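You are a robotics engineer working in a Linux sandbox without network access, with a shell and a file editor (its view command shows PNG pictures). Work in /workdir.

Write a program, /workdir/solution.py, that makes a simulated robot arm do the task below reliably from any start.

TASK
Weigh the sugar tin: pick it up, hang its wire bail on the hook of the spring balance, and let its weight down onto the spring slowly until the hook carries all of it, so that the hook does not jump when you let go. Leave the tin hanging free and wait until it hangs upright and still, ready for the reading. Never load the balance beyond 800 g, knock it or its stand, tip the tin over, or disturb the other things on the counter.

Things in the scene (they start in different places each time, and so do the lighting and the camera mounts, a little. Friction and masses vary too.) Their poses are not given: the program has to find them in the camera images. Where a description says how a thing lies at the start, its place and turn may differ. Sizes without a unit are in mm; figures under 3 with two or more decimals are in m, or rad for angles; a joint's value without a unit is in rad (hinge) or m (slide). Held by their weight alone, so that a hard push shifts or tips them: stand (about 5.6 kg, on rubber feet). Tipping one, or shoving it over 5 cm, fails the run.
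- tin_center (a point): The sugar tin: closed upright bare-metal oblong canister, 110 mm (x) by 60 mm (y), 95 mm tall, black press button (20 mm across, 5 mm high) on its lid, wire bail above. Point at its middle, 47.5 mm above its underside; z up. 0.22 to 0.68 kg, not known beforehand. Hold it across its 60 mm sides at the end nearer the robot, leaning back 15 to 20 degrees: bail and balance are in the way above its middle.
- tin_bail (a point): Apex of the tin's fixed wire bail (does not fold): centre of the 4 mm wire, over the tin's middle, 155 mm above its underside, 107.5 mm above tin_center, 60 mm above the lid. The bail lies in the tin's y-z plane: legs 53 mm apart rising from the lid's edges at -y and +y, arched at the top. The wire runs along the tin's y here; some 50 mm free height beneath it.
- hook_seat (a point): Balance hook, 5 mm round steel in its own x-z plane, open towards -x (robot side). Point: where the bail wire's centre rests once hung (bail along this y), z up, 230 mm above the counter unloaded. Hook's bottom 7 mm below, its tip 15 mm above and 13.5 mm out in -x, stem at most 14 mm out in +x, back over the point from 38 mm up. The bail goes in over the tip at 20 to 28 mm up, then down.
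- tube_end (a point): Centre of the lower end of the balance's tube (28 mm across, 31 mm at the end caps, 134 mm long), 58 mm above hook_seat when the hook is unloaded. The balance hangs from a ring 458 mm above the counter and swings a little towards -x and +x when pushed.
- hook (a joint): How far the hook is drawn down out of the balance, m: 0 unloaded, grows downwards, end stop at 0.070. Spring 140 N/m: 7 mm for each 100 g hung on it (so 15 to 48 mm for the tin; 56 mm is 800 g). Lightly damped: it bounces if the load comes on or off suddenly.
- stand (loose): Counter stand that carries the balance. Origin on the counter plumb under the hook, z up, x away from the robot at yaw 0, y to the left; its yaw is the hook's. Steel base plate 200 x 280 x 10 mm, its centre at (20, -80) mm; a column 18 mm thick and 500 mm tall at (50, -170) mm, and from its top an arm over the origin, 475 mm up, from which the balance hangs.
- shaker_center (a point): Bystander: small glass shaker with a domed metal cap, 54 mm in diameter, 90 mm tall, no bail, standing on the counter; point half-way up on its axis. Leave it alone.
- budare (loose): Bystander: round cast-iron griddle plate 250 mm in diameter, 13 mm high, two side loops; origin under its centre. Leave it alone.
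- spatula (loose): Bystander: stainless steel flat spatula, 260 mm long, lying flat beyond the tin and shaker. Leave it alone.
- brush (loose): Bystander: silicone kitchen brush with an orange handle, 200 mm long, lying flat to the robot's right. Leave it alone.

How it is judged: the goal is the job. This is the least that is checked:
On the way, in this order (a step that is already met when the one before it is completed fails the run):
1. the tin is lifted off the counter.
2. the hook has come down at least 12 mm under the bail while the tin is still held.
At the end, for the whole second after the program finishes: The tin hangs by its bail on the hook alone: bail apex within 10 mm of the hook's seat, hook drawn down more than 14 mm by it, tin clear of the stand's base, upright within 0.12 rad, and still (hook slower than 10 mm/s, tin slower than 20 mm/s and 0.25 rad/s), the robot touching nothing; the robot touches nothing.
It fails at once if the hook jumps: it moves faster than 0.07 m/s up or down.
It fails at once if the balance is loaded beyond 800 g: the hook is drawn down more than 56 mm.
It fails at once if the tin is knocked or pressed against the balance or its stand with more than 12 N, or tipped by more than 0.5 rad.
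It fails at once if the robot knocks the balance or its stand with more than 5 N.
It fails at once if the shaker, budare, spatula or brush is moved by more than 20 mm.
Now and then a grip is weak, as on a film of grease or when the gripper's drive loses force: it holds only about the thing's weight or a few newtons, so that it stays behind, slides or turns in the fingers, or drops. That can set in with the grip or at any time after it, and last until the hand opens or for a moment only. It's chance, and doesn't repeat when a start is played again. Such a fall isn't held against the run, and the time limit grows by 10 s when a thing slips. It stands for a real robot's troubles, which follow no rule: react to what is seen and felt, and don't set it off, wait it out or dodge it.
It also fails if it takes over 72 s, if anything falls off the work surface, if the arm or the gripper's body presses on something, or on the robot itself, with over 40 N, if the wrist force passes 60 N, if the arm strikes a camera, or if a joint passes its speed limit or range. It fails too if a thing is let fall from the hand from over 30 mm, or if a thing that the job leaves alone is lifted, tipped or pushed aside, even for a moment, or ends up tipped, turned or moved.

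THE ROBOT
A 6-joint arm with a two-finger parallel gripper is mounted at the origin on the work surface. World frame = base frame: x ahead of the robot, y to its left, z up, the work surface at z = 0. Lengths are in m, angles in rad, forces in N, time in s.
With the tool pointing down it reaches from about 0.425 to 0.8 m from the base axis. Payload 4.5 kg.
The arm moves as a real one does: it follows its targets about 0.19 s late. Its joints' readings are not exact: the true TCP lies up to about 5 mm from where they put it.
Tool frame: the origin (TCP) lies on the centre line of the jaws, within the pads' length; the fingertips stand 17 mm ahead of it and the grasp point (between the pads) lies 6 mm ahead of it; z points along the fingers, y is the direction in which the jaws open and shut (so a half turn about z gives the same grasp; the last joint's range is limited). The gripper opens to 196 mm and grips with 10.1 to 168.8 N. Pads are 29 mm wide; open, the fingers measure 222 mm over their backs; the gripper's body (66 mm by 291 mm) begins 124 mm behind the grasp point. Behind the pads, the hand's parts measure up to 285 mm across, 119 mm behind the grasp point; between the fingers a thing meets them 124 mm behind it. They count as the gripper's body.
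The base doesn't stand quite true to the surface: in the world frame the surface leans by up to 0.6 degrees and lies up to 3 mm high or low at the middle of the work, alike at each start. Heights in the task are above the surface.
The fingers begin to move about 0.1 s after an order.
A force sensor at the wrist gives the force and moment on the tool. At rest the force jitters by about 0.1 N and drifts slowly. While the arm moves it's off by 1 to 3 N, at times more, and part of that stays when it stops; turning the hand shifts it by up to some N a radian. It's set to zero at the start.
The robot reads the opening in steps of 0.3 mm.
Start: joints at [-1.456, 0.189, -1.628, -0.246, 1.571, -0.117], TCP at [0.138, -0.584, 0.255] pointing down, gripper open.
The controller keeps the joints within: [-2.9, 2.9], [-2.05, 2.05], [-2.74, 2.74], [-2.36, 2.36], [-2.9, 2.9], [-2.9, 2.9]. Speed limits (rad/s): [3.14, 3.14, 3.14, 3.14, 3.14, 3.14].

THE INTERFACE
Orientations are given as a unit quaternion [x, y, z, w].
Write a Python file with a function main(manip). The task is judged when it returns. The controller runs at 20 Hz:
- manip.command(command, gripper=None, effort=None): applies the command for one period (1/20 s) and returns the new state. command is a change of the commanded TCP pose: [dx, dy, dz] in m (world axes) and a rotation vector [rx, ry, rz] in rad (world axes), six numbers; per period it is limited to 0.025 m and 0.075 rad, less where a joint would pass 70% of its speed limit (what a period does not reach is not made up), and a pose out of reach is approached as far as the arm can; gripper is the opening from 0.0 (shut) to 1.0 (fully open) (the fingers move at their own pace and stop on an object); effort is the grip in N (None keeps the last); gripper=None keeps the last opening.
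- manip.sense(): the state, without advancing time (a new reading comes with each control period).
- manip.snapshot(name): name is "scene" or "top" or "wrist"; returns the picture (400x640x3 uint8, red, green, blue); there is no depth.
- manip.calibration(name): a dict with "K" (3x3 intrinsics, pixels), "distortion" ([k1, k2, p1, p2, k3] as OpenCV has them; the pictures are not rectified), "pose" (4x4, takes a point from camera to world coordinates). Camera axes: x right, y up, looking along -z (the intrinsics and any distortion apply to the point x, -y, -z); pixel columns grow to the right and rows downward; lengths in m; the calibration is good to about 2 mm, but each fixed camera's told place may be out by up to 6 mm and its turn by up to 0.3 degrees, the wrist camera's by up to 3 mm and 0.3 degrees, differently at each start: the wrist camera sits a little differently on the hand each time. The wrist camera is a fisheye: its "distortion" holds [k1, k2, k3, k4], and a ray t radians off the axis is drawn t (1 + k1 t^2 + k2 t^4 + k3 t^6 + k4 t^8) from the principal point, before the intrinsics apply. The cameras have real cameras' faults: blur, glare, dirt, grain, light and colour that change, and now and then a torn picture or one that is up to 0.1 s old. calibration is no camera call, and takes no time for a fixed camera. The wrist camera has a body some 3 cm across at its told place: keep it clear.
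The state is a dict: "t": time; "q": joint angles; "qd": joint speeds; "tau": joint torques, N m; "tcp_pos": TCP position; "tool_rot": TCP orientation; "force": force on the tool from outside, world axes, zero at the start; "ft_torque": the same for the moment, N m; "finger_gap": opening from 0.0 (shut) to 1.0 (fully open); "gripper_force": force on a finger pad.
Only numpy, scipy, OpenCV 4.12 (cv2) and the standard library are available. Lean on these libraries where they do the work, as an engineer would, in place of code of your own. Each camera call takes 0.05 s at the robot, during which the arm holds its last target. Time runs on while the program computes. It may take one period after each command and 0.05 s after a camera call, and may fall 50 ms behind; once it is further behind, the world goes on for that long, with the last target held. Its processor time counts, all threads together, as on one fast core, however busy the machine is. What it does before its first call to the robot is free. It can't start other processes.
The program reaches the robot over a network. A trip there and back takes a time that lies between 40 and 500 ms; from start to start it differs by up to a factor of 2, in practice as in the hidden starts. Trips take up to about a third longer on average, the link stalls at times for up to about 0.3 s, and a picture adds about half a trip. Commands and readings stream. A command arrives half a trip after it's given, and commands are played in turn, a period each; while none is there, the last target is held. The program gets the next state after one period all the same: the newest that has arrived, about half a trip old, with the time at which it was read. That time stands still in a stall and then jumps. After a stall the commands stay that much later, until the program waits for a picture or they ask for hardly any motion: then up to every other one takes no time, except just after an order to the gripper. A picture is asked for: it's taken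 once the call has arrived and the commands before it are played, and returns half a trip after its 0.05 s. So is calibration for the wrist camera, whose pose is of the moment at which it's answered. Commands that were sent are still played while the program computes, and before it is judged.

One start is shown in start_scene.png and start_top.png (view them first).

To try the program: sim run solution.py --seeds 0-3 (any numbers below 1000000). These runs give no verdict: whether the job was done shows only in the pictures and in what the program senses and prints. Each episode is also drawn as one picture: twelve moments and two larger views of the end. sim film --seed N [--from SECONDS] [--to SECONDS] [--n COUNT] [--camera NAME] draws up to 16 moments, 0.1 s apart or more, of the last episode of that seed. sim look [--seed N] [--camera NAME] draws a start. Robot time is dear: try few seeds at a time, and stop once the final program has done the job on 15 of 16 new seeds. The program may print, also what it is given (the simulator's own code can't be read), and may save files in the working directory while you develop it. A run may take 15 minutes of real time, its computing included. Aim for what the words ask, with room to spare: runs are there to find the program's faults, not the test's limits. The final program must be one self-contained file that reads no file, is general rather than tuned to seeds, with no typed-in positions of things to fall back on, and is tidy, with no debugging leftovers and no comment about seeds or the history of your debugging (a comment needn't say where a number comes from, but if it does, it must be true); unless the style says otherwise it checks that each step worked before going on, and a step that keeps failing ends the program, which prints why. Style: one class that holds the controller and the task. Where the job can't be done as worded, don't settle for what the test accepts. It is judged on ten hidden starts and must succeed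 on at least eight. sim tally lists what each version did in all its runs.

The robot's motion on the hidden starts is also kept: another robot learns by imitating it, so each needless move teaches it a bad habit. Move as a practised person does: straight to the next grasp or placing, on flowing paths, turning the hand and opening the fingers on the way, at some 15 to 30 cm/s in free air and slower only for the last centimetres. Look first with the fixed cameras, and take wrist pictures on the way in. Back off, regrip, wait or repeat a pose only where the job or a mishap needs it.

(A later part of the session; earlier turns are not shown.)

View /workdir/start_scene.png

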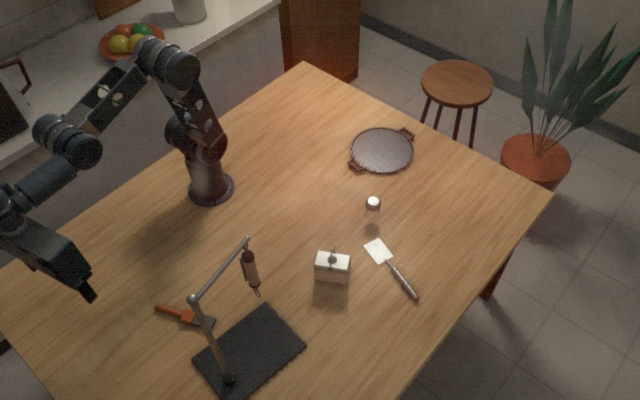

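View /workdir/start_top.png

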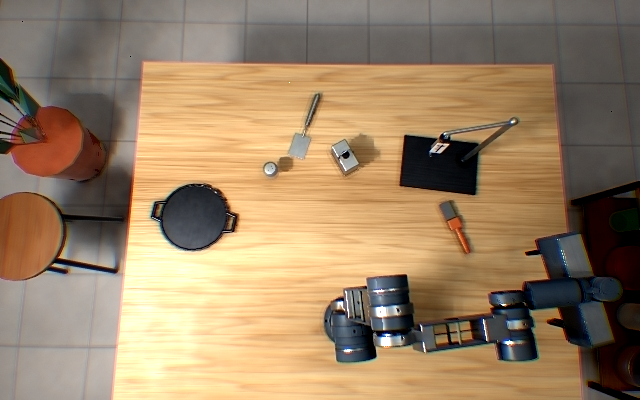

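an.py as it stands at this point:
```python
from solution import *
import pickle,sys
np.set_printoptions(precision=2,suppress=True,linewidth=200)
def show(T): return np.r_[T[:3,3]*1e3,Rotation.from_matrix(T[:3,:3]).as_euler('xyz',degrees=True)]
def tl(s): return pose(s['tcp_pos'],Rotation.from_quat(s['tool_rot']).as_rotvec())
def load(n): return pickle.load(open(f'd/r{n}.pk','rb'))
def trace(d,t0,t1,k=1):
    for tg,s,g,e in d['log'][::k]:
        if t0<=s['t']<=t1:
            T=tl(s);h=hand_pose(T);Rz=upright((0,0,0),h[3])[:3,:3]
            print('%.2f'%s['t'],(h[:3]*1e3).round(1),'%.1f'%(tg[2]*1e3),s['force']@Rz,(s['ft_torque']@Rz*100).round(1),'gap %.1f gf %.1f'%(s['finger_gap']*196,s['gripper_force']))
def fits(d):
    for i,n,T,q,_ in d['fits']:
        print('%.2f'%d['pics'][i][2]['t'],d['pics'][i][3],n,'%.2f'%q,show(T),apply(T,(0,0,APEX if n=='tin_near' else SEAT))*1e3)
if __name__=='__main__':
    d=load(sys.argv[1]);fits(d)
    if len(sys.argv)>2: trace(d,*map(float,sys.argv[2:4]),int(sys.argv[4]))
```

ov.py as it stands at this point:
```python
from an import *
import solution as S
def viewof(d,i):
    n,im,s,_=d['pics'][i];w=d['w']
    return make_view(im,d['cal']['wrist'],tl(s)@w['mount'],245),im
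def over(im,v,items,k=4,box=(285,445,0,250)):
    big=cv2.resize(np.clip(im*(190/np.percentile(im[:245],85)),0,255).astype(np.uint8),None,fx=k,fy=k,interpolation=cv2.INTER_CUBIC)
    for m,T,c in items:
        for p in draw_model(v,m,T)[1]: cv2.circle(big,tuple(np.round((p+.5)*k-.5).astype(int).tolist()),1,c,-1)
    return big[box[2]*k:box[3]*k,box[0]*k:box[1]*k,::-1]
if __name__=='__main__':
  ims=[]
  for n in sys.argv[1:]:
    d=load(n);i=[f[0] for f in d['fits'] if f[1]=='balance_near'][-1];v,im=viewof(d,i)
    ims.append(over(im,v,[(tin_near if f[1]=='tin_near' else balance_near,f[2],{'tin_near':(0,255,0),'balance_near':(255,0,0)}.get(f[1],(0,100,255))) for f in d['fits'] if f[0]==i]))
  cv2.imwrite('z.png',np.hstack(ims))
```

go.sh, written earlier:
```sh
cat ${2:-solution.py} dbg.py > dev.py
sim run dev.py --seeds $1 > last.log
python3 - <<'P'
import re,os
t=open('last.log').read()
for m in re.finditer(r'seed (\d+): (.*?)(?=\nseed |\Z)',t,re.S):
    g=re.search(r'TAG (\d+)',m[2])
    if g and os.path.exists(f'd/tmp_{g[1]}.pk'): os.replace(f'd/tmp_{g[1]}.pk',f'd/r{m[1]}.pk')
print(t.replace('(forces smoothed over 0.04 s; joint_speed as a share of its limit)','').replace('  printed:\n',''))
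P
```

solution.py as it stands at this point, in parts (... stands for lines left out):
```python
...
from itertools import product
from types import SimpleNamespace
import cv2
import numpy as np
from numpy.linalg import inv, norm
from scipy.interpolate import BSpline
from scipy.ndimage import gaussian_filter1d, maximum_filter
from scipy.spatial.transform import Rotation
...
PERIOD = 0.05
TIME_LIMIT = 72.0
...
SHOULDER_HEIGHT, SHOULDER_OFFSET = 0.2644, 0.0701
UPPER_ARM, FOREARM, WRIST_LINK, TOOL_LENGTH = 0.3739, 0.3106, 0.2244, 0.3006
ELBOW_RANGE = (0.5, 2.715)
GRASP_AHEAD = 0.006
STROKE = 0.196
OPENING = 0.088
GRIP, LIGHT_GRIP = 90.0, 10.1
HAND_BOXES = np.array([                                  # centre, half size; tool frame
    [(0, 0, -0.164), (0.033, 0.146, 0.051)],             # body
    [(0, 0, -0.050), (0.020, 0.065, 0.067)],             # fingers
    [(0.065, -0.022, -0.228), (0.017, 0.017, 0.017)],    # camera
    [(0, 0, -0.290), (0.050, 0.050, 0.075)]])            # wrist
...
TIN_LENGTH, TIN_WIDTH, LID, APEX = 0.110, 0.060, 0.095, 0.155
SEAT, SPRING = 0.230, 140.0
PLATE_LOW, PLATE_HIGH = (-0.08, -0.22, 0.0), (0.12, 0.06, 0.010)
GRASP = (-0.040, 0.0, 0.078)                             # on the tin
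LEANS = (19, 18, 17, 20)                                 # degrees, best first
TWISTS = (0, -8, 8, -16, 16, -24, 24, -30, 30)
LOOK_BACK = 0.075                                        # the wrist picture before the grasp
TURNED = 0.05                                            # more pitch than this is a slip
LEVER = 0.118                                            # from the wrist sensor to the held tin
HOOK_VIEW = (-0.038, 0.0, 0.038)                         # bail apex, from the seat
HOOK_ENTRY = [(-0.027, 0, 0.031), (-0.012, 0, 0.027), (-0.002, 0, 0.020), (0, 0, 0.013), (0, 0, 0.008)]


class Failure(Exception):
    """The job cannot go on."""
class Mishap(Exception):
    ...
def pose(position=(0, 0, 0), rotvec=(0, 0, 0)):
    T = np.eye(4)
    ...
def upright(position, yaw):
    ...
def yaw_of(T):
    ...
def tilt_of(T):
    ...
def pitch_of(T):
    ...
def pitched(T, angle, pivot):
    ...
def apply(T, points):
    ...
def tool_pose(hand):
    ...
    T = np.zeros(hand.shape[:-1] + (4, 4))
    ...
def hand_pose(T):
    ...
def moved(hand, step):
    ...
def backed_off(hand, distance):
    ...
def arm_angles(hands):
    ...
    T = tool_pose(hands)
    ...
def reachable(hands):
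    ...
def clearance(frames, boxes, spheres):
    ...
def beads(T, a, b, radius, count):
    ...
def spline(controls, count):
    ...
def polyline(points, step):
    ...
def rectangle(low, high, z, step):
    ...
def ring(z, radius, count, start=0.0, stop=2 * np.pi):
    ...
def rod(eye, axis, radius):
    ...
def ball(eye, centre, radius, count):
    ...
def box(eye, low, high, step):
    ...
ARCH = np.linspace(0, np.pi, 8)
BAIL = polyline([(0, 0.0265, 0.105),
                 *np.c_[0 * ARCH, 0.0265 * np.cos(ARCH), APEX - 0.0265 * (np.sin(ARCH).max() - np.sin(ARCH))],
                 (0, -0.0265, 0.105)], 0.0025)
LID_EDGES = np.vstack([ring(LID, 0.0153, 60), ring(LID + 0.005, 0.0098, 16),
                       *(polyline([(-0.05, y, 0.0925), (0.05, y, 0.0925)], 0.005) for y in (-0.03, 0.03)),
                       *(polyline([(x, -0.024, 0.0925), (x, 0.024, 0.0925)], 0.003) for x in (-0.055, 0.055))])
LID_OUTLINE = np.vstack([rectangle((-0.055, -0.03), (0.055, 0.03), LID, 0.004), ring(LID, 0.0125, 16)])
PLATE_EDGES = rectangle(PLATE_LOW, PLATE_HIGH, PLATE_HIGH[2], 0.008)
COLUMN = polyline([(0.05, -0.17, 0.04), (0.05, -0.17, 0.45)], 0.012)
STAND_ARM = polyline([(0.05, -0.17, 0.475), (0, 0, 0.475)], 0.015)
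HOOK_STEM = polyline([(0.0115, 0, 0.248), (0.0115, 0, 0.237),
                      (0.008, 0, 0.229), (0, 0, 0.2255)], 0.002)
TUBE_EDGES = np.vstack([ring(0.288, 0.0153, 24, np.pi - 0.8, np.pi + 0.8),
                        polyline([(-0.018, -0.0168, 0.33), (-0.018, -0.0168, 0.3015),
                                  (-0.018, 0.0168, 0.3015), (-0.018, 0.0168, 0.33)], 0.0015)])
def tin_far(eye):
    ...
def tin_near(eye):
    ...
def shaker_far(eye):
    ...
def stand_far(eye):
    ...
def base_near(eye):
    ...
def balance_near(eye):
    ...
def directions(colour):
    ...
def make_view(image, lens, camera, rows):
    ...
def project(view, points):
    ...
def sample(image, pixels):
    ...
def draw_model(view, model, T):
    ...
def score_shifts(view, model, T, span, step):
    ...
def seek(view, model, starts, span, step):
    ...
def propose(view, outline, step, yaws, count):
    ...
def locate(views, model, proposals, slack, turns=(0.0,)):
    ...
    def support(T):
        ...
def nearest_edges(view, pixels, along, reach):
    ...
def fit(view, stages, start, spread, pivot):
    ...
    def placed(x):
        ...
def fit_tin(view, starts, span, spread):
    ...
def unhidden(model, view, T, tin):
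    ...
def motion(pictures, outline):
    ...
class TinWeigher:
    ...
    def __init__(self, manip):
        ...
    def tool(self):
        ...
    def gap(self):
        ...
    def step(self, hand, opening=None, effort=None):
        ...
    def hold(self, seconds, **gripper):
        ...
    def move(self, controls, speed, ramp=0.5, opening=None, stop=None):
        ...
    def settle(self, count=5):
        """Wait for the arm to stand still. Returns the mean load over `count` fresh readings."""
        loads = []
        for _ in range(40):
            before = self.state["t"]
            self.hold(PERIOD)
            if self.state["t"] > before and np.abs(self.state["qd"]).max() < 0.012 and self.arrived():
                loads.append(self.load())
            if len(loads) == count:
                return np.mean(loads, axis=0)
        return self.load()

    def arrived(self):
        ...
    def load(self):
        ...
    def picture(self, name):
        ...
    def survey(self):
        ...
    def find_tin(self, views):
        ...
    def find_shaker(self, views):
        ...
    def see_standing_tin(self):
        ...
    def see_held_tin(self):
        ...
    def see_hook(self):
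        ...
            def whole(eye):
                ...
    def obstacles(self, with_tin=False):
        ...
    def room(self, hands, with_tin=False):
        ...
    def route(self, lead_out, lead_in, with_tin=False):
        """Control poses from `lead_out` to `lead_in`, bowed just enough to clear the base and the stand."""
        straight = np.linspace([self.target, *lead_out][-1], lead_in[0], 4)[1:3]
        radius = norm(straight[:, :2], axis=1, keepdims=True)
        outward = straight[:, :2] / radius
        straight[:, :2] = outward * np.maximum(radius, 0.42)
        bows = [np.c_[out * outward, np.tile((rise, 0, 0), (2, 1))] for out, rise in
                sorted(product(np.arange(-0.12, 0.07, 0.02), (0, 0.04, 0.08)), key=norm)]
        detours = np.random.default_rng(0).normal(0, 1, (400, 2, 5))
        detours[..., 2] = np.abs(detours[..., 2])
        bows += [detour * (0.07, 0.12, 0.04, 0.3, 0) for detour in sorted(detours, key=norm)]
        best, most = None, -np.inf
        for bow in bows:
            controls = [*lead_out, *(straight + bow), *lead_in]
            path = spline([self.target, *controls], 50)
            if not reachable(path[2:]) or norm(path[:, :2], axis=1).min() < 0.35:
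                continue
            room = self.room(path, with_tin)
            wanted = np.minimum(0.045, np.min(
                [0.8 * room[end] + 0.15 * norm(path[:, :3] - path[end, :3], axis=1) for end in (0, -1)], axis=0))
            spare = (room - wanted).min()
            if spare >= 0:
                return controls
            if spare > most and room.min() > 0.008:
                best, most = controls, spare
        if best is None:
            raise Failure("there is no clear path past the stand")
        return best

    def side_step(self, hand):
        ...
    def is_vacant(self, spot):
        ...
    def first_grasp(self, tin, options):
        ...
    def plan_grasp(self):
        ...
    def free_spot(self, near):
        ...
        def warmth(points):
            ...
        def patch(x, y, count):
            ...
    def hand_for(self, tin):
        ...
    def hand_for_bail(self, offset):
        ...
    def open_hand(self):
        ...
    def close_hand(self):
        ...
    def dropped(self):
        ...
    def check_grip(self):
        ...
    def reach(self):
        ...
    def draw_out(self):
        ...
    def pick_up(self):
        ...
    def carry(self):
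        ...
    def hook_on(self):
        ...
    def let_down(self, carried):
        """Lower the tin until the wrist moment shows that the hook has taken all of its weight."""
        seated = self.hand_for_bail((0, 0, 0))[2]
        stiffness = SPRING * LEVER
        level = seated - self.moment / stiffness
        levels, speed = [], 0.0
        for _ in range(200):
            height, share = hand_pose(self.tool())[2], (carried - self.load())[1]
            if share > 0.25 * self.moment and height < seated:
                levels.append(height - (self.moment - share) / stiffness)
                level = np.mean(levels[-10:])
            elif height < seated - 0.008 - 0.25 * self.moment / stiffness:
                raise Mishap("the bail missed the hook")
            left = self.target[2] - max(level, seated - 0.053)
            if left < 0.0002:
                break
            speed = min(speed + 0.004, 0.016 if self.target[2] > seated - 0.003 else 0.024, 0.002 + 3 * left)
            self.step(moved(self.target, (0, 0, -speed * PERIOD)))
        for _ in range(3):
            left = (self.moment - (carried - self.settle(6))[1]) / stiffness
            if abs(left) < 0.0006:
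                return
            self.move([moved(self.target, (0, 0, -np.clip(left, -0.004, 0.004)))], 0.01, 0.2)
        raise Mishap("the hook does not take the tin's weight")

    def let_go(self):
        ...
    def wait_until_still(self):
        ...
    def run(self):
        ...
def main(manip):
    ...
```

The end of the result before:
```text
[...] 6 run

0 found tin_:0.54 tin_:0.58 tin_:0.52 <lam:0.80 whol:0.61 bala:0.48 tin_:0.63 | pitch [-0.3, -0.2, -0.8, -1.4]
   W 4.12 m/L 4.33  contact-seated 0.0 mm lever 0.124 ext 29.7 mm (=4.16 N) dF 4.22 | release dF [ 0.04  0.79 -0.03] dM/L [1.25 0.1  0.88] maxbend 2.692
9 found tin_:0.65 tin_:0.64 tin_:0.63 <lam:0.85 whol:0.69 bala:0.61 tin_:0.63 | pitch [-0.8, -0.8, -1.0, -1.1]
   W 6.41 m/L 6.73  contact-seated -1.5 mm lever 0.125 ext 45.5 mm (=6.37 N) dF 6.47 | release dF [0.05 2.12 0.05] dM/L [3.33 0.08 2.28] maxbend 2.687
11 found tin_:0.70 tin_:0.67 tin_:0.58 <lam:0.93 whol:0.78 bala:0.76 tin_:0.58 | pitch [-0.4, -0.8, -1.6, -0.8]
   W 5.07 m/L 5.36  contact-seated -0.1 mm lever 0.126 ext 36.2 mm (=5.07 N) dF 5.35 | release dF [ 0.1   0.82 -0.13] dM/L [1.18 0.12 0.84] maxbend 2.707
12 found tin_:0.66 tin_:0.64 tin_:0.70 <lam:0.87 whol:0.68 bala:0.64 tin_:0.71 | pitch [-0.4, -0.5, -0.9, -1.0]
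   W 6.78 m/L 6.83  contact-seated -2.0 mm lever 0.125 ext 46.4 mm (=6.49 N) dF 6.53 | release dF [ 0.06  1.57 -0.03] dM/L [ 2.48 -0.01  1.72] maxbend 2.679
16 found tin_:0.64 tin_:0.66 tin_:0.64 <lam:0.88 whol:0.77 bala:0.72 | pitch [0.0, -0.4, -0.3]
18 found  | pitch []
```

```bash
cd /workdir; python3 an.py 16 15 24 2; python3 an.py 9 15.5 18.6 2 | tail -32;  cat > t5.py <<'E'
exec(open('t4.py').read().split('ims=[]')[0])
d=pickle.load(open(f'd/s18.pkl','rb'));w=TinWeigher(M(d));w.survey()
g,ok=w.plan_grasp();print(g,ok,yaw_of(w.tin),w.tin[:3,3],w.stand[:3,3]);ab=backed_off(g,.075)
print(w.side_step(ab),w.room(ab,True),w.room(ab))
E
python3 t5.py
```

```text
5.08 reach tin_near 0.64 [367.51 325.88  -3.21  -0.02   0.02  36.83] [367.52 325.95 151.79]
11.59 pick_up tin_near 0.66 [388.36 346.39   9.31   0.13  -0.39  36.89] [387.73 345.46 164.3 ]
15.91 hook_on tin_near 0.64 [ 638.36 -120.34  112.36    0.02   -0.3    13.89] [ 637.57 -120.59  267.35]
15.91 hook_on <lambda> 0.88 [ 673.84 -105.2     1.74    0.14    0.03   13.81] [ 674.11 -105.72  231.74]
15.91 hook_on whole 0.77 [ 672.62 -103.65    3.95   -0.2     0.17   13.43] [ 673.1  -102.69  233.95]
15.91 hook_on balance_near 0.72 [ 672.63 -103.65    3.95   -0.2     0.17   13.43] [ 673.11 -102.69  233.94]
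15.04 [ 582.3 -121.5  192.7] 191.0 [ 1.17 -0.93 -3.81] [-18.  133.6  -8.2] gap 59.4 gf 90.0
15.14 [ 590.2 -127.2  192.5] 191.0 [ 0.86 -0.83 -3.15] [-12.5 128.2  -7.1] gap 59.4 gf 90.0
15.24 [ 594.8 -129.3  192.1] 191.0 [ 1.04  0.17 -3.4 ] [ -3.  128.2  -1.7] gap 59.4 gf 90.0
15.34 [ 596.9 -130.   191.8] 191.0 [ 1.16  0.48 -3.6 ] [  0.7 131.   -0.2] gap 59.4 gf 90.0
15.44 [ 597.7 -130.   191.7] 191.0 [ 0.89  0.47 -3.77] [  3.7 134.6  -0. ] gap 59.4 gf 90.0
15.54 [ 598.  -130.1  191.6] 191.0 [ 0.71  0.39 -3.57] [  3.6 135.6   0.3] gap 59.4 gf 90.0
15.64 [ 598.1 -130.1  191.6] 191.0 [ 0.82  0.58 -3.62] [  4.4 135.8   0.7] gap 59.4 gf 90.0
15.74 [ 598.1 -130.1  191.6] 191.0 [ 0.8   0.55 -3.53] [  4.1 136.    0.5] gap 59.4 gf 90.0
16.07 [ 598.2 -130.   191.5] 191.5 [ 0.88  0.57 -3.56] [  4.3 136.3   0.4] gap 59.4 gf 90.0
16.18 [ 598.2 -130.   191.5] 191.2 [ 0.61  0.5  -3.56] [  3.1 136.9   0.4] gap 59.4 gf 90.0
16.27 [ 598.6 -129.2  191.1] 190.5 [ 0.36  0.27 -3.79] [  0.2 141.4  -0.4] gap 59.4 gf 90.0
16.38 [ 600.2 -127.3  190.6] 189.6 [ 0.74  0.6  -3.54] [  1.3 139.9  -0.5] gap 59.4 gf 90.0
16.48 [ 602.9 -124.5  190.1] 188.6 [ 0.77  0.86 -3.3 ] [  4.5 136.8   0.4] gap 59.4 gf 90.0
16.57 [ 606.2 -121.4  189.3] 187.5 [ 0.82  0.3  -3.59] [  4.6 136.6   1.1] gap 59.4 gf 90.0
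16.68 [ 610.  -118.8  188.3] 186.1 [ 0.74  0.44 -3.64] [  7.4 135.6   1.8] gap 59.4 gf 90.0
16.77 [ 614.3 -116.9  187.1] 184.3 [ 1.19  0.32 -3.33] [  6.  136.3   1.4] gap 59.4 gf 90.0
16.88 [ 618.7 -115.6  185.7] 181.9 [ 0.76  0.21 -3.28] [  2.2 135.4   0.9] gap 59.4 gf 90.0
16.98 [ 623.  -114.5  183.7] 178.7 [ 0.69  0.38 -3.23] [  4.2 134.8   0.5] gap 59.4 gf 90.0
17.07 [ 627.  -113.5  181.1] 174.6 [ 1.29  0.64 -3.25] [  5.2 132.    0.9] gap 59.4 gf 90.0
17.18 [ 630.2 -112.7  177.8] 169.9 [ 1.22  0.66 -3.3 ] [  4.1 127.6   0.9] gap 59.4 gf 90.0
17.27 [ 632.4 -112.3  173.8] 166.8 [ 0.62  0.44 -3.76] [  6.6 138.8   1.5] gap 59.4 gf 90.0
17.38 [ 633.6 -112.2  170.4] 166.1 [ 1.39  0.64 -3.14] [  2.8 132.7   0. ] gap 59.4 gf 90.0
17.48 [ 633.7 -112.1  167.7] 165.5 [ 1.02  0.75 -3.69] [  3.2 137.4   1.3] gap 59.4 gf 90.0
17.57 [ 633.8 -112.   166.6] 164.1 [ 1.19  0.39 -3.35] [  3.5 135.1   1.7] gap 59.4 gf 90.0
17.68 [ 633.8 -111.9  165.5] 162.5 [ 1.41  0.68 -3.17] [  3.4 133.    1.4] gap 59.4 gf 90.0
17.77 [ 633.8 -111.9  164. ] 160.9 [ 1.17  0.68 -3.38] [  3.9 134.8   1. ] gap 59.4 gf 90.0
17.88 [ 633.7 -111.9  162.4] 159.3 [ 1.07  0.35 -3.37] [  3.5 134.8   1.1] gap 59.4 gf 90.0
17.98 [ 633.7 -111.9  160.7] 157.7 [ 0.85  0.39 -3.45] [  3.7 134.6   1.1] gap 59.4 gf 90.0
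18.07 [ 633.6 -111.9  159. ] 156.1 [ 0.68  0.47 -3.18] [  3.7 135.    0.8] gap 59.4 gf 90.0
18.18 [ 633.7 -111.9  157.5] 154.5 [ 1.09  0.35 -3.11] [  3.4 135.6   1. ] gap 59.4 gf 90.0
18.27 [ 633.7 -111.9  155.9] 152.3 [ 1.27  0.17 -3.51] [  2.8 134.6   0.5] gap 59.4 gf 90.0
18.38 [ 633.7 -111.9  154.1] 149.9 [ 1.37  0.45 -2.92] [  3.9 131.8  -0.2] gap 59.4 gf 90.0
18.48 [ 633.7 -111.9  152. ] 147.5 [ 0.82  0.63 -2.74] [  3.5 128.5  -0.2] gap 59.4 gf 90.0
18.57 [ 633.8 -111.9  149.7] 145.1 [ 1.4   0.13 -2.28] [  1.3 124.7  -0.6] gap 59.4 gf 90.0
18.68 [ 633.8 -111.9  147.3] 142.7 [ 0.99  0.56 -1.99] [  0.9 121.9  -1. ] gap 59.4 gf 90.0
18.77 [ 633.8 -111.9  145. ] 140.3 [ 0.46  0.08 -1.99] [ -0.8 117.1  -2.6] gap 59.4 gf 90.0
18.87 [ 633.8 -111.9  142.7] 137.9 [ 0.84  0.12 -1.76] [ -0.9 112.2  -2.2] gap 59.4 gf 90.0
18.98 [ 633.8 -111.9  140.2] 135.5 [ 0.7   0.33 -1.51] [ -0.9 107.8  -3.2] gap 59.4 gf 90.0
19.07 [ 633.8 -111.9  137.9] 133.1 [ 0.6   0.44 -1.33] [ -3.2 104.   -4.1] gap 59.4 gf 90.0
19.18 [ 633.8 -111.9  135.7] 130.9 [ 1.01 -0.07 -0.84] [-3.3 99.  -4.4] gap 59.4 gf 90.0
19.27 [ 633.8 -112.   133.6] 129.3 [ 0.76 -0.18 -0.54] [-5.5 95.8 -6. ] gap 59.4 gf 90.0
19.38 [ 633.8 -111.9  131.3] 128.3 [ 1.1   0.07 -0.28] [-7.5 91.9 -8. ] gap 59.4 gf 90.0
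19.48 [ 633.8 -111.9  129.8] 127.6 [0.99 0.13 0.35] [-10.   88.8  -8.7] gap 59.4 gf 90.0
19.57 [ 633.8 -111.9  128.7] 127.1 [ 1.48 -0.12  0.  ] [-12.   86.4  -9.1] gap 59.4 gf 90.0
19.68 [ 633.8 -111.9  127.9] 127.0 [ 1.09 -0.4   0.44] [-13.5  84.7 -10.3] gap 59.4 gf 90.0
19.77 [ 633.7 -111.9  127.4] 127.0 [ 1.13 -0.49  0.41] [-15.5  85.  -11.6] gap 59.4 gf 90.0
19.88 [ 633.7 -111.9  127.2] 127.0 [ 1.1  -0.44  0.51] [-15.6  83.2 -12. ] gap 59.4 gf 90.0
19.98 [ 633.7 -111.9  127.1] 127.0 [ 1.22 -0.47  0.6 ] [-16.3  82.8 -12.4] gap 59.4 gf 90.0
20.07 [ 633.7 -111.9  127. ] 127.0 [ 1.23 -0.54  0.55] [-17.1  82.5 -12.5] gap 59.4 gf 90.0
20.18 [ 633.7 -111.9  127. ] 127.2 [ 1.28 -0.52  0.59] [-18.   82.2 -13.1] gap 59.4 gf 90.0
20.27 [ 633.7 -111.9  127. ] 127.6 [ 1.3  -0.64  0.67] [-18.2  82.9 -13.3] gap 59.4 gf 90.0
20.38 [ 633.7 -111.9  127. ] 127.6 [ 1.22 -0.59  0.73] [-17.6  82.5 -13.5] gap 59.4 gf 90.0
20.48 [ 633.5 -111.8  126.8] 127.6 [ 1.34 -1.1   0.48] [-27.7  81.9 -20. ] gap 59.4 gf 90.0
20.57 [ 633.4 -111.8  126.7] 127.6 [ 1.38 -1.62  0.45] [-34.   82.  -23.9] gap 59.4 gf 90.0
20.68 [ 633.4 -111.8  126.9] 127.7 [ 1.32 -1.73  0.67] [-34.8  81.1 -24.4] gap 59.4 gf 90.0
20.77 [ 633.4 -111.8  127.1] 128.3 [ 1.3  -1.4   0.46] [-35.6  82.1 -25.2] gap 59.4 gf 90.0
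20.88 [ 633.4 -111.8  127.4] 129.0 [ 1.24 -1.59  0.22] [-33.4  85.6 -24. ] gap 59.4 gf 90.0
20.98 [ 633.4 -111.8  128.1] 129.0 [ 1.17 -1.34  0.4 ] [-26.4  85.2 -19. ] gap 59.4 gf 90.0
21.07 [ 633.5 -111.9  128.7] 129.0 [ 1.02 -0.74  0.28] [-22.4  86.3 -16.3] gap 59.4 gf 90.0
21.18 [ 633.6 -111.9  128.9] 129.0 [ 0.99 -0.51  0.3 ] [-20.1  87.3 -15.6] gap 59.4 gf 90.0
21.27 [ 633.6 -111.9  128.9] 129.0 [ 0.98 -0.64  0.25] [-19.1  87.3 -14.7] gap 59.4 gf 90.0
21.38 [ 633.6 -111.9  128.9] 129.0 [ 0.8  -0.67  0.29] [-18.5  88.2 -13.8] gap 59.4 gf 90.0
21.48 [ 633.6 -111.9  129. ] 128.8 [ 0.87 -0.55  0.17] [-16.8  87.9 -13.4] gap 59.4 gf 90.0
21.57 [ 633.6 -111.9  129. ] 128.1 [ 0.87 -0.52  0.23] [-17.2  88.5 -13.1] gap 59.4 gf 90.0
21.67 [ 633.6 -111.9  129. ] 127.5 [ 0.88 -0.31 -0.18] [-15.3  92.8 -12.2] gap 59.4 gf 90.0
20.50 wait_until_still tin_near 0.63 [546.07 -96.87  28.49   0.14  -1.11   8.28] [543.15 -97.69 183.46]
15.57 [ 505.2 -100.3  145.5] 139.7 [-0.59  0.46 -4.86] [ -3.1 151.5  -5. ] gap 59.4 gf 89.9
15.65 [ 505.2 -100.3  143.5] 137.3 [-0.51  0.29 -4.26] [ -4.5 148.   -5.7] gap 59.4 gf 89.9
15.77 [ 505.2 -100.3  140.7] 134.9 [-0.78  0.14 -3.73] [ -6.3 143.2  -7.1] gap 59.4 gf 89.9
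15.86 [ 505.2 -100.3  138.6] 132.5 [-0.41  0.25 -3.59] [ -7.7 138.8  -8.2] gap 59.4 gf 89.9
15.96 [ 505.2 -100.3  136.1] 130.1 [-0.39  0.12 -3.54] [ -9.1 134.8  -8.9] gap 59.4 gf 89.9
16.05 [ 505.2 -100.3  133.9] 127.7 [-0.88 -0.21 -2.93] [-10.1 130.7  -8.7] gap 59.4 gf 89.9
16.15 [ 505.2 -100.3  131.5] 125.3 [-0.68 -0.06 -3.  ] [-12.8 126.5 -10.7] gap 59.4 gf 89.8
16.26 [ 505.3 -100.3  129. ] 122.9 [-0.43 -0.21 -2.45] [-14.1 122.  -11.8] gap 59.4 gf 89.8
16.36 [ 505.3 -100.3  126.6] 120.5 [-0.44 -0.47 -2.2 ] [-15.3 117.7 -13.3] gap 59.4 gf 89.8
16.45 [ 505.2 -100.3  124.3] 118.1 [-0.45  0.22 -1.98] [-17.1 113.5 -14.3] gap 59.4 gf 89.8
16.56 [ 505.2 -100.3  121.8] 115.7 [-0.47 -0.94 -1.85] [-18.9 108.5 -14.6] gap 59.4 gf 89.8
16.67 [ 505.2 -100.4  119.2] 113.5 [-0.51 -0.79 -1.28] [-20.9 104.  -17.1] gap 59.4 gf 89.8
16.76 [ 505.2 -100.3  116.9] 112.0 [-1.   -0.86 -0.92] [-22.8 100.8 -18.2] gap 59.4 gf 89.8
16.87 [ 505.2 -100.3  114.6] 111.0 [-0.36 -1.05 -0.87] [-25.8  97.  -20.9] gap 59.4 gf 89.8
16.97 [ 505.2 -100.3  112.9] 110.3 [-0.61 -1.24 -0.63] [-28.7  94.4 -23. ] gap 59.4 gf 89.8
17.07 [ 505.2 -100.3  111.7] 109.8 [-0.75 -1.33 -0.43] [-30.6  92.4 -23.3] gap 59.4 gf 89.8
17.09 [ 505.2 -100.3  111.5] 109.5 [-0.6  -1.49 -0.4 ] [-31.5  91.7 -24.5] gap 59.4 gf 89.8
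17.26 [ 505.1 -100.3  110.3] 109.3 [-0.61 -1.42 -0.38] [-34.   89.6 -26.4] gap 59.4 gf 89.8
17.37 [ 505.1 -100.3  109.9] 109.3 [-0.53 -1.69 -0.14] [-36.   87.9 -26.4] gap 59.4 gf 89.8
17.47 [ 505.1 -100.3  109.6] 109.3 [-0.39 -1.6   0.19] [-37.5  89.9 -28.3] gap 59.4 gf 89.8
17.56 [ 505.1 -100.3  109.5] 109.3 [-0.44 -1.61  0.2 ] [-36.1  88.6 -27.7] gap 59.4 gf 89.8
17.67 [ 505.1 -100.3  109.4] 109.3 [-0.57 -1.57  0.28] [-36.9  88.  -28.3] gap 59.4 gf 89.8
17.77 [ 505.1 -100.3  109.4] 109.3 [-0.48 -1.61  0.31] [-37.4  88.1 -27.8] gap 59.4 gf 89.8
17.85 [ 505.1 -100.3  109.4] 109.3 [-0.48 -1.58  0.3 ] [-38.   87.8 -28.2] gap 59.4 gf 89.8
17.96 [ 505.  -100.2  109.3] 109.3 [-0.35  0.87  0.33] [ 5.4 87.9  0.3] gap 62.2 gf 0.0
18.07 [ 505.  -100.2  109.3] 109.3 [-0.39  0.48  0.23] [ 2.4 88.6 -1.3] gap 81.3 gf 0.0
18.17 [ 505.  -100.2  109.3] 109.4 [-0.59  0.53  0.24] [ 1.7 88.6 -0.9] gap 87.0 gf 0.0
18.26 [ 505.  -100.2  109.3] 111.1 [-0.49  0.55  0.29] [ 2.7 88.6 -0.5] gap 87.9 gf 0.0
18.37 [ 504.9 -100.1  109.3] 116.7 [-0.54  0.45  0.01] [ 1.  89.6 -1.4] gap 87.9 gf 0.0
18.47 [504.1 -99.8 110.4] 127.1 [-0.26  0.47 -0.46] [ 2.8 87.  -0.9] gap 87.9 gf 0.0
18.56 [502.2 -99.8 114.4] 140.2 [-0.6   0.83 -0.97] [ 2.6 90.2 -0.9] gap 87.9 gf 0.0
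0.68 0.52 0.62 [ 0.535  0.025  0.078  0.515 -0.035] False 0.23561944901923446 [0.574 0.034 0.   ] [ 0.528 -0.11   0.   ]
[array([ 0.488,  0.113,  0.153,  0.515, -0.035]), array([ 0.366,  0.044,  0.203,  0.515, -0.035])] [0.006] [0.022]
```

```bash
cd /workdir; python3 - <<'E'
s=open('solution.py').read()
def rep(a,b):
    global s
    assert a in s,a
    s=s.replace(a,b)
rep("LEVER = 0.118","LEVER = 0.125")
rep("room.min() > 0.008:","room.min() > min(0.008, 0.8 * room[0], 0.8 * room[-1]):")
rep('''        loads = []
        for _ in range(40):''','''        loads = []
        self.hold(0.25)
        for _ in range(40):''')
rep("            if left < 0.0002:","            if left < 0.0006:")
rep("if abs(left) < 0.0006:","if abs(left) < 0.001:")
rep("-np.clip(left, -0.004, 0.004)","-np.clip(0.8 * left, -0.004, 0.004)")
open('solution.py','w').write(s)
E
bash go.sh 18,20-27; python3 st.py 18 20 21 22 23 24 25 26 27
```

```text
seed 18: ran (26.5 s, 1.67 s of it while the program computed)
  peaks : {'wrist_N': 4.5, 'joint_speed': 0.41}
    The tin hangs still on the balance; it weighs about 291 g.
    TAG 16114237 survey@0.0 reach@0.4 draw_out@6.8 pick_up@10.8 carry@13.2 hook_on@17.9 let_down@20.1 let_go@22.4 wait_until_still@23.7
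seed 20: ran (23.01 s, 0.94 s of it while the program computed)
  peaks : {'wrist_N': 6.17, 'joint_speed': 0.39}
    The tin hangs still on the balance; it weighs about 522 g.
    TAG 17285134 survey@0.0 reach@0.4 draw_out@5.5 pick_up@9.0 carry@11.5 hook_on@13.4 let_down@15.7 let_go@18.8 wait_until_still@20.1
seed 21: ran (21.04 s, 0.97 s of it while the program computed)
  peaks : {'wrist_N': 5.7, 'joint_speed': 0.3}
    The tin hangs still on the balance; it weighs about 447 g.
    TAG 17237419 survey@0.0 reach@0.3 pick_up@6.0 carry@8.4 hook_on@11.0 let_down@13.2 let_go@16.9 wait_until_still@18.2
seed 22: ran (20.47 s, 0.98 s of it while the program computed)
  peaks : {'wrist_N': 5.43, 'joint_speed': 0.38}
    The tin hangs still on the balance; it weighs about 433 g.
    TAG 14508064 survey@0.0 reach@0.3 pick_up@5.9 carry@8.6 hook_on@11.3 let_down@13.6 let_go@16.4 wait_until_still@17.7
seed 23: ran (21.13 s, 0.84 s of it while the program computed)
  peaks : {'wrist_N': 3.58, 'joint_speed': 0.27}
    The tin hangs still on the balance; it weighs about 240 g.
    TAG 16320021 survey@0.0 reach@0.4 pick_up@6.7 carry@9.2 hook_on@12.3 let_down@14.7 let_go@16.9 wait_until_still@18.2
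seed 24: ran (21.21 s, 0.87 s of it while the program computed)
  peaks : {'wrist_N': 6.85, 'joint_speed': 0.27}
    The tin hangs still on the balance; it weighs about 545 g.
    TAG 16253980 survey@0.0 reach@0.3 pick_up@6.4 carry@8.7 hook_on@11.6 let_down@13.9 let_go@17.1 wait_until_still@18.4
seed 25: ran (25.65 s, 0.89 s of it while the program computed)
  peaks : {'wrist_N': 6.22, 'joint_speed': 0.4}
    The tin hangs still on the balance; it weighs about 523 g.
    TAG 14802735 survey@0.0 reach@0.4 draw_out@6.4 pick_up@9.1 carry@11.7 hook_on@15.2 let_down@17.4 let_go@21.4 wait_until_still@22.6
seed 26: ran (22.76 s, 0.92 s of it while the program computed)
  peaks : {'wrist_N': 5.18, 'joint_speed': 0.35}
    The tin hangs still on the balance; it weighs about 303 g.
    TAG 17699677 survey@0.0 reach@0.4 draw_out@5.8 pick_up@8.6 carry@11.2 hook_on@13.6 let_down@16.1 let_go@18.6 wait_until_still@19.9
seed 27: ran (24.67 s, 0.97 s of it while the program computed)
  peaks : {'wrist_N': 6.14, 'joint_speed': 0.39}
    The tin hangs still on the balance; it weighs about 514 g.
    TAG 15141094 survey@0.0 reach@0.3 draw_out@6.5 pick_up@9.1 carry@11.6 hook_on@15.4 let_down@17.6 let_go@20.7 wait_until_still@22.0
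seed 18 drawn, picture: /workdir/pics/film_42_18.png
seed 20 drawn, picture: /workdir/pics/film_42_20.png
seed 21 drawn, picture: /workdir/pics/film_42_21.png
seed 22 drawn, picture: /workdir/pics/film_42_22.png
seed 23 drawn, picture: /workdir/pics/film_42_23.png
seed 24 drawn, picture: /workdir/pics/film_42_24.png
seed 25 drawn, picture: /workdir/pics/film_42_25.png
seed 26 drawn, picture: /workdir/pics/film_42_26.png
seed 27 drawn, picture: /workdir/pics/film_42_27.png
9 run

18 found tin_:0.54 tin_:0.46 tin_:0.46 <lam:0.78 whol:0.65 bala:0.63 tin_:0.47 | pitch [-0.3, -1.3, -1.7, -2.2]
   W 3.14 m/L 2.85  contact-seated 1.9 mm lever 0.119 ext 20.6 mm (=2.89 N) dF 2.72 | release dF [-0.02  0.33  0.06] dM/L [ 0.13 -0.16 -0.03] maxbend 2.623
20 found tin_:0.74 tin_:0.70 tin_:0.60 <lam:0.92 whol:0.73 bala:0.72 tin_:0.66 | pitch [-0.2, -0.8, -1.2, -1.1]
   W 5.15 m/L 5.12  contact-seated -1.0 mm lever 0.126 ext 35.7 mm (=5.00 N) dF 4.98 | release dF [ 0.12  1.89 -0.01] dM/L [2.74 0.01 1.91] maxbend 2.712
21 found tin_:0.61 tin_:0.57 tin_:0.55 <lam:0.88 whol:0.67 bala:0.58 tin_:0.70 | pitch [-0.4, -0.9, -1.3, -1.9]
   W 4.42 m/L 4.39  contact-seated -1.0 mm lever 0.120 ext 32.4 mm (=4.53 N) dF 4.74 | release dF [ 0.03  1.04 -0.03] dM/L [1.6  0.11 1.08] maxbend 2.501
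22 found tin_:0.67 tin_:0.62 tin_:0.61 <lam:0.88 whol:0.67 bala:0.59 tin_:0.65 | pitch [-0.2, -1.0, -1.5, -1.1]
   W 4.31 m/L 4.24  contact-seated 1.2 mm lever 0.123 ext 30.3 mm (=4.25 N) dF 4.12 | release dF [ 0.03  1.57 -0.02] dM/L [2.19 0.06 1.47] maxbend 2.650
23 found tin_:0.66 tin_:0.65 tin_:0.58 <lam:0.93 whol:0.71 bala:0.62 tin_:0.60 | pitch [-0.4, -0.6, -1.0, -1.4]
   W 2.28 m/L 2.36  contact-seated -1.3 mm lever 0.124 ext 16.3 mm (=2.28 N) dF 2.29 | release dF [-0.03  0.51  0.07] dM/L [ 0.83 -0.03  0.59] maxbend 2.479
24 found tin_:0.59 tin_:0.62 tin_:0.61 <lam:0.89 whol:0.68 bala:0.62 tin_:0.59 | pitch [-0.3, -1.1, -1.4, -0.7]
   W 5.62 m/L 5.35  contact-seated -1.6 mm lever 0.122 ext 38.4 mm (=5.37 N) dF 5.43 | release dF [-0.09  1.55  0.05] dM/L [ 2.18 -0.02  1.48] maxbend 2.537
25 found tin_:0.70 tin_:0.70 tin_:0.58 <lam:0.86 whol:0.72 bala:0.71 tin_:0.58 | pitch [-0.6, -0.5, -1.1, -1.4]
   W 5.02 m/L 5.13  contact-seated -1.9 mm lever 0.123 ext 37.1 mm (=5.20 N) dF 5.25 | release dF [ 0.05  1.47 -0.22] dM/L [2.1  0.07 1.44] maxbend 2.701
26 found tin_:0.63 tin_:0.62 tin_:0.52 <lam:0.85 whol:0.72 bala:0.68 tin_:0.57 | pitch [-0.3, -0.7, -0.9, -1.8]
   W 3.07 m/L 2.97  contact-seated -1.7 mm lever 0.128 ext 20.5 mm (=2.86 N) dF 2.76 | release dF [0.09 0.93 0.12] dM/L [ 1.35 -0.07  0.98] maxbend 2.701
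27 found tin_:0.68 tin_:0.69 tin_:0.61 <lam:0.75 whol:0.66 bala:0.61 tin_:0.66 | pitch [-0.3, -0.7, -1.5, -2.4]
   W 5.25 m/L 5.04  contact-seated 0.2 mm lever 0.124 ext 35.6 mm (=4.98 N) dF 4.60 | release dF [-0.06  1.3   0.16] dM/L [2.08 0.02 1.45] maxbend 2.697
```

```bash
cd /workdir; cat > q.py <<'E'
from ov import *
import glob
rng=np.random.default_rng(0)
def qual(v,m,T):
    _,p,a=draw_model(v,m,T)
    if len(p)<20: return 0,0
    _,o,t=nearest_edges(v,p,a,1.5);_,o4,t4=nearest_edges(v,p,a,4)
    return np.mean(t*(abs(o)<.8)),(t*(abs(o)<.8)).sum()/(np.maximum(t4,t).sum()+.1*len(t))
good=[];bad=[]
for f in sorted(glob.glob('d/r*.pk')):
    d=pickle.load(open(f,'rb'))
    for i,n,T,q,st in [x for x in d['fits'] if x[1]=='tin_near'][:4]:
        v,im=viewof(d,i);good.append((*qual(v,tin_near,T),q))
        for k in range(4):
            a=rng.uniform(0,6.28);B=fit(v,[(tin_near,r) for r in(4,3,2,2,1.5)],seek(v,tin_near,[T@pose((.025*np.cos(a),.025*np.sin(a),0))],.01,.001)[0],(.01,.01,.005,.005,.03,.03),(0,0,LID))[0]
            bad.append(qual(v,tin_near,B))
good=np.array(good);bad=np.array(bad)
print(np.percentile(good,[0,5,50],axis=0),np.percentile(bad,[50,95,99,100],axis=0))
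E
python3 q.py; python3 ov.py 18 26 27 23
```

View /workdir/z.png

View /workdir/pics/film_42_18.png

```text
[[0.46 0.5  0.46]
 [0.52 0.57 0.52]
 [0.62 0.63 0.63]] [[0.26 0.43]
 [0.35 0.5 ]
 [0.37 0.53]
 [0.42 0.56]]
```

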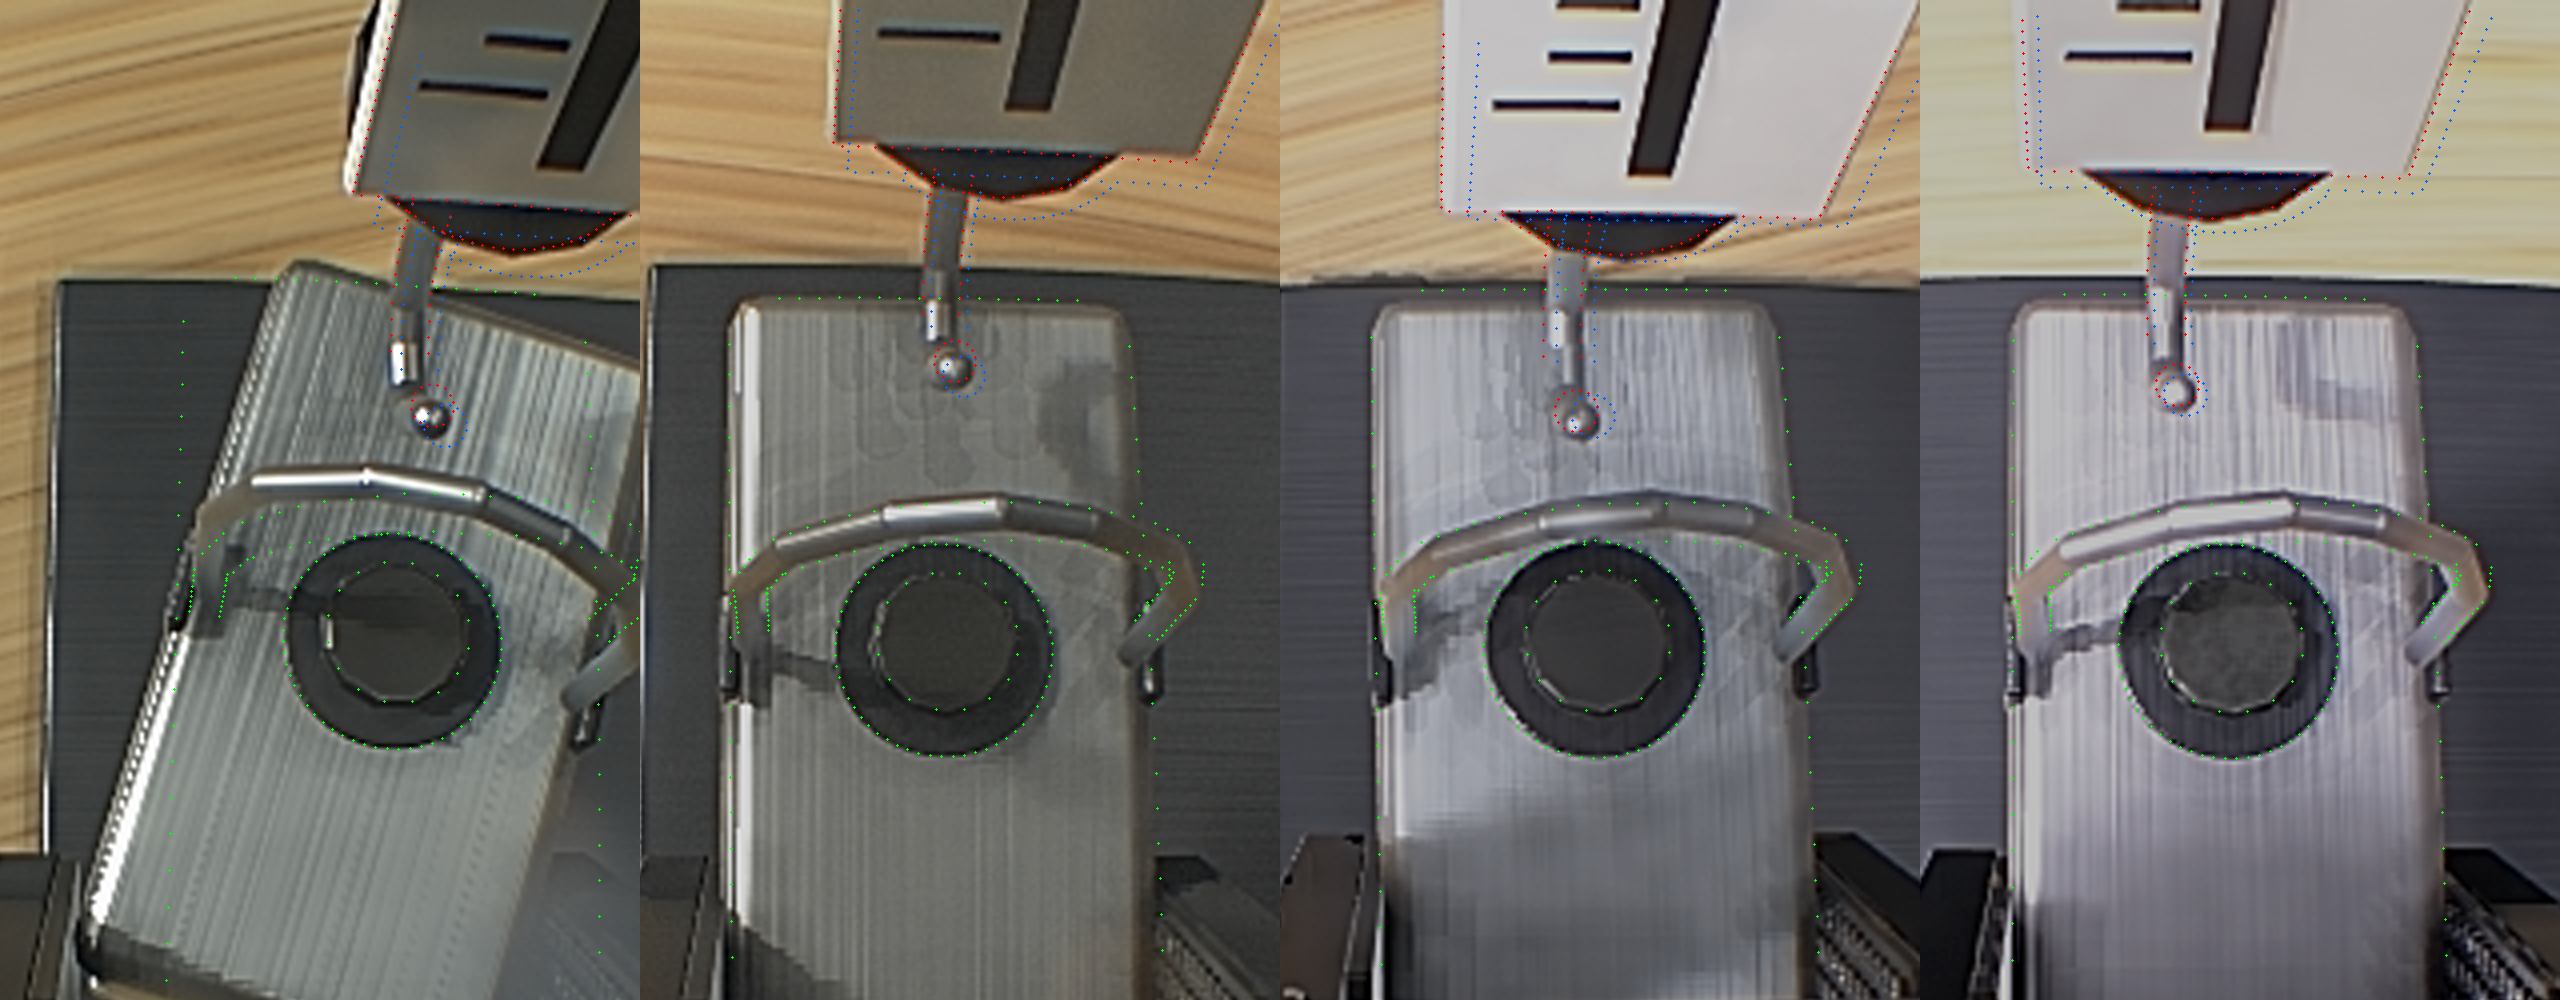

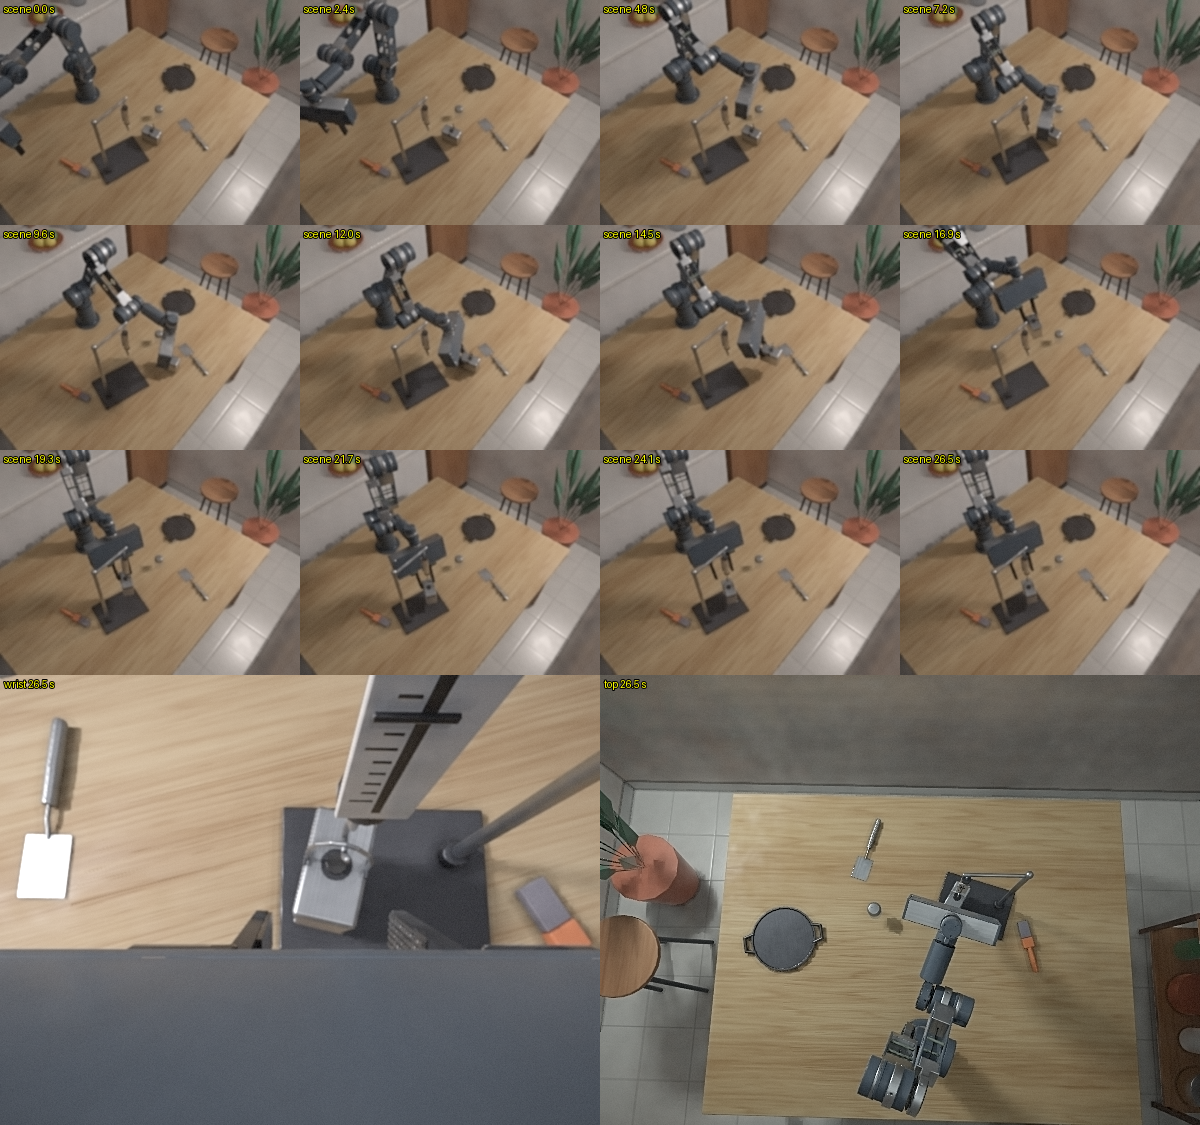

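```bash
cd /workdir; cat > q.py <<'E'
from ov import *
import glob
rng=np.random.default_rng(0)
bail=lambda e:rod(e,BAIL,.002)
def qual(v,T):
    r=[]
    for m in(tin_near,bail):
        _,p,a=draw_model(v,m,T);_,o,t=nearest_edges(v,p,a,1.5)
        r+=[np.mean(t*(abs(o)<.8)),score_shifts(v,m,T,0,1)[1][0,0]]
    return r
good=[];bad=[]
for f in sorted(glob.glob('d/r*.pk')):
    d=pickle.load(open(f,'rb'))
    for j,(i,n,T,q,st) in enumerate([x for x in d['fits'] if x[1]=='tin_near'][:4]):
        v,im=viewof(d,i)
        if '18' in f and j: print(qual(v,T));continue
        good.append(qual(v,T))
        for k in range(4):
            S=pitched(T,rng.uniform(.12,.4)*rng.choice([-1,1]),(0,0,LID)) if k%2 else T@upright((0,0,0),rng.uniform(.2,.4)*rng.choice([-1,1]))
            B=fit(v,[(tin_near,r) for r in(3,2,2,1.5)],S,(.01,.01,.005,.005,.03,.03),(0,0,LID))[0]
            bad.append(qual(v,B))
good=np.array(good);bad=np.array(bad)
print(np.percentile(good,[0,5,50],axis=0),np.percentile(bad,[50,95,99,100],axis=0),sep='\n')
E
python3 q.py; python3 an.py 18 7 13 10 | tail -12
```

```text
[np.float64(0.45997023344605176), np.float64(0.33079299978444826), np.float64(0.33276770994374494), np.float64(0.0918454918456205)]
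[np.float64(0.46412912457806443), np.float64(0.3926262249099234), np.float64(0.2677652254183637), np.float64(0.16515586521141387)]
[np.float64(0.4620355856483683), np.float64(0.39344758635135973), np.float64(0.35406787947327084), np.float64(0.24462401349796614)]
[[0.52 0.48 0.36 0.28]
 [0.54 0.54 0.37 0.33]
 [0.63 0.6  0.51 0.45]]
[[0.45 0.36 0.28 0.11]
 [0.52 0.44 0.4  0.23]
 [0.56 0.48 0.44 0.29]
 [0.62 0.52 0.45 0.34]]
7.34 [528.6  16.3  76.2] 75.6 [-0.1  -1.1   0.41] [  2.3 -27.5   2.9] gap 87.0 gf 0.0
7.90 [528.5  16.2  76.2] 80.5 [-0.15 -1.29 -0.74] [ -1.9 -46.1   1.5] gap 64.6 gf 85.6
8.41 [553.5  32.8  83.4] 83.5 [-0.6  -1.49 -2.72] [  4.3 -24.6   4.6] gap 64.6 gf 85.6
8.91 [585.9  54.5  83.9] 82.6 [-0.49 -0.96 -2.96] [  4.9 -23.6   4.4] gap 64.6 gf 85.6
9.40 [613.5  72.9  80.1] 75.6 [-0.07 -0.94 -2.94] [  4.6 -32.9   3.6] gap 64.6 gf 85.6
9.91 [618.7  76.3  76.5] 75.6 [-0.33 -0.93  0.31] [  3.1 -27.1   3.4] gap 87.0 gf 0.0
10.41 [619.3  77.1  74.8] 75.6 [-0.6  -1.35  0.3 ] [1.4 8.6 2.3] gap 87.9 gf 0.0
10.91 [619.2  76.7  76.2] 75.6 [-0.56 -1.41 -0.12] [ 1.9 88.2 -0.3] gap 87.9 gf 0.0
11.40 [618.7  76.4  76.3] 75.6 [ 0.   -1.29 -0.01] [ 0.5 87.7  1.7] gap 87.9 gf 0.0
11.90 [618.6  76.3  76.1] 75.6 [ 0.85 -1.11  0.08] [-1.6 79.6  3.7] gap 64.9 gf 85.6
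12.40 [617.3  76.4  79.1] 87.0 [-0.09 -0.35 -3.6 ] [  6.2 128.2   1.5] gap 64.6 gf 85.4
12.90 [618.4  76.3  87.9] 87.6 [ 0.06 -1.45 -3.27] [  3.1 123.3   1.2] gap 64.6 gf 85.4
```

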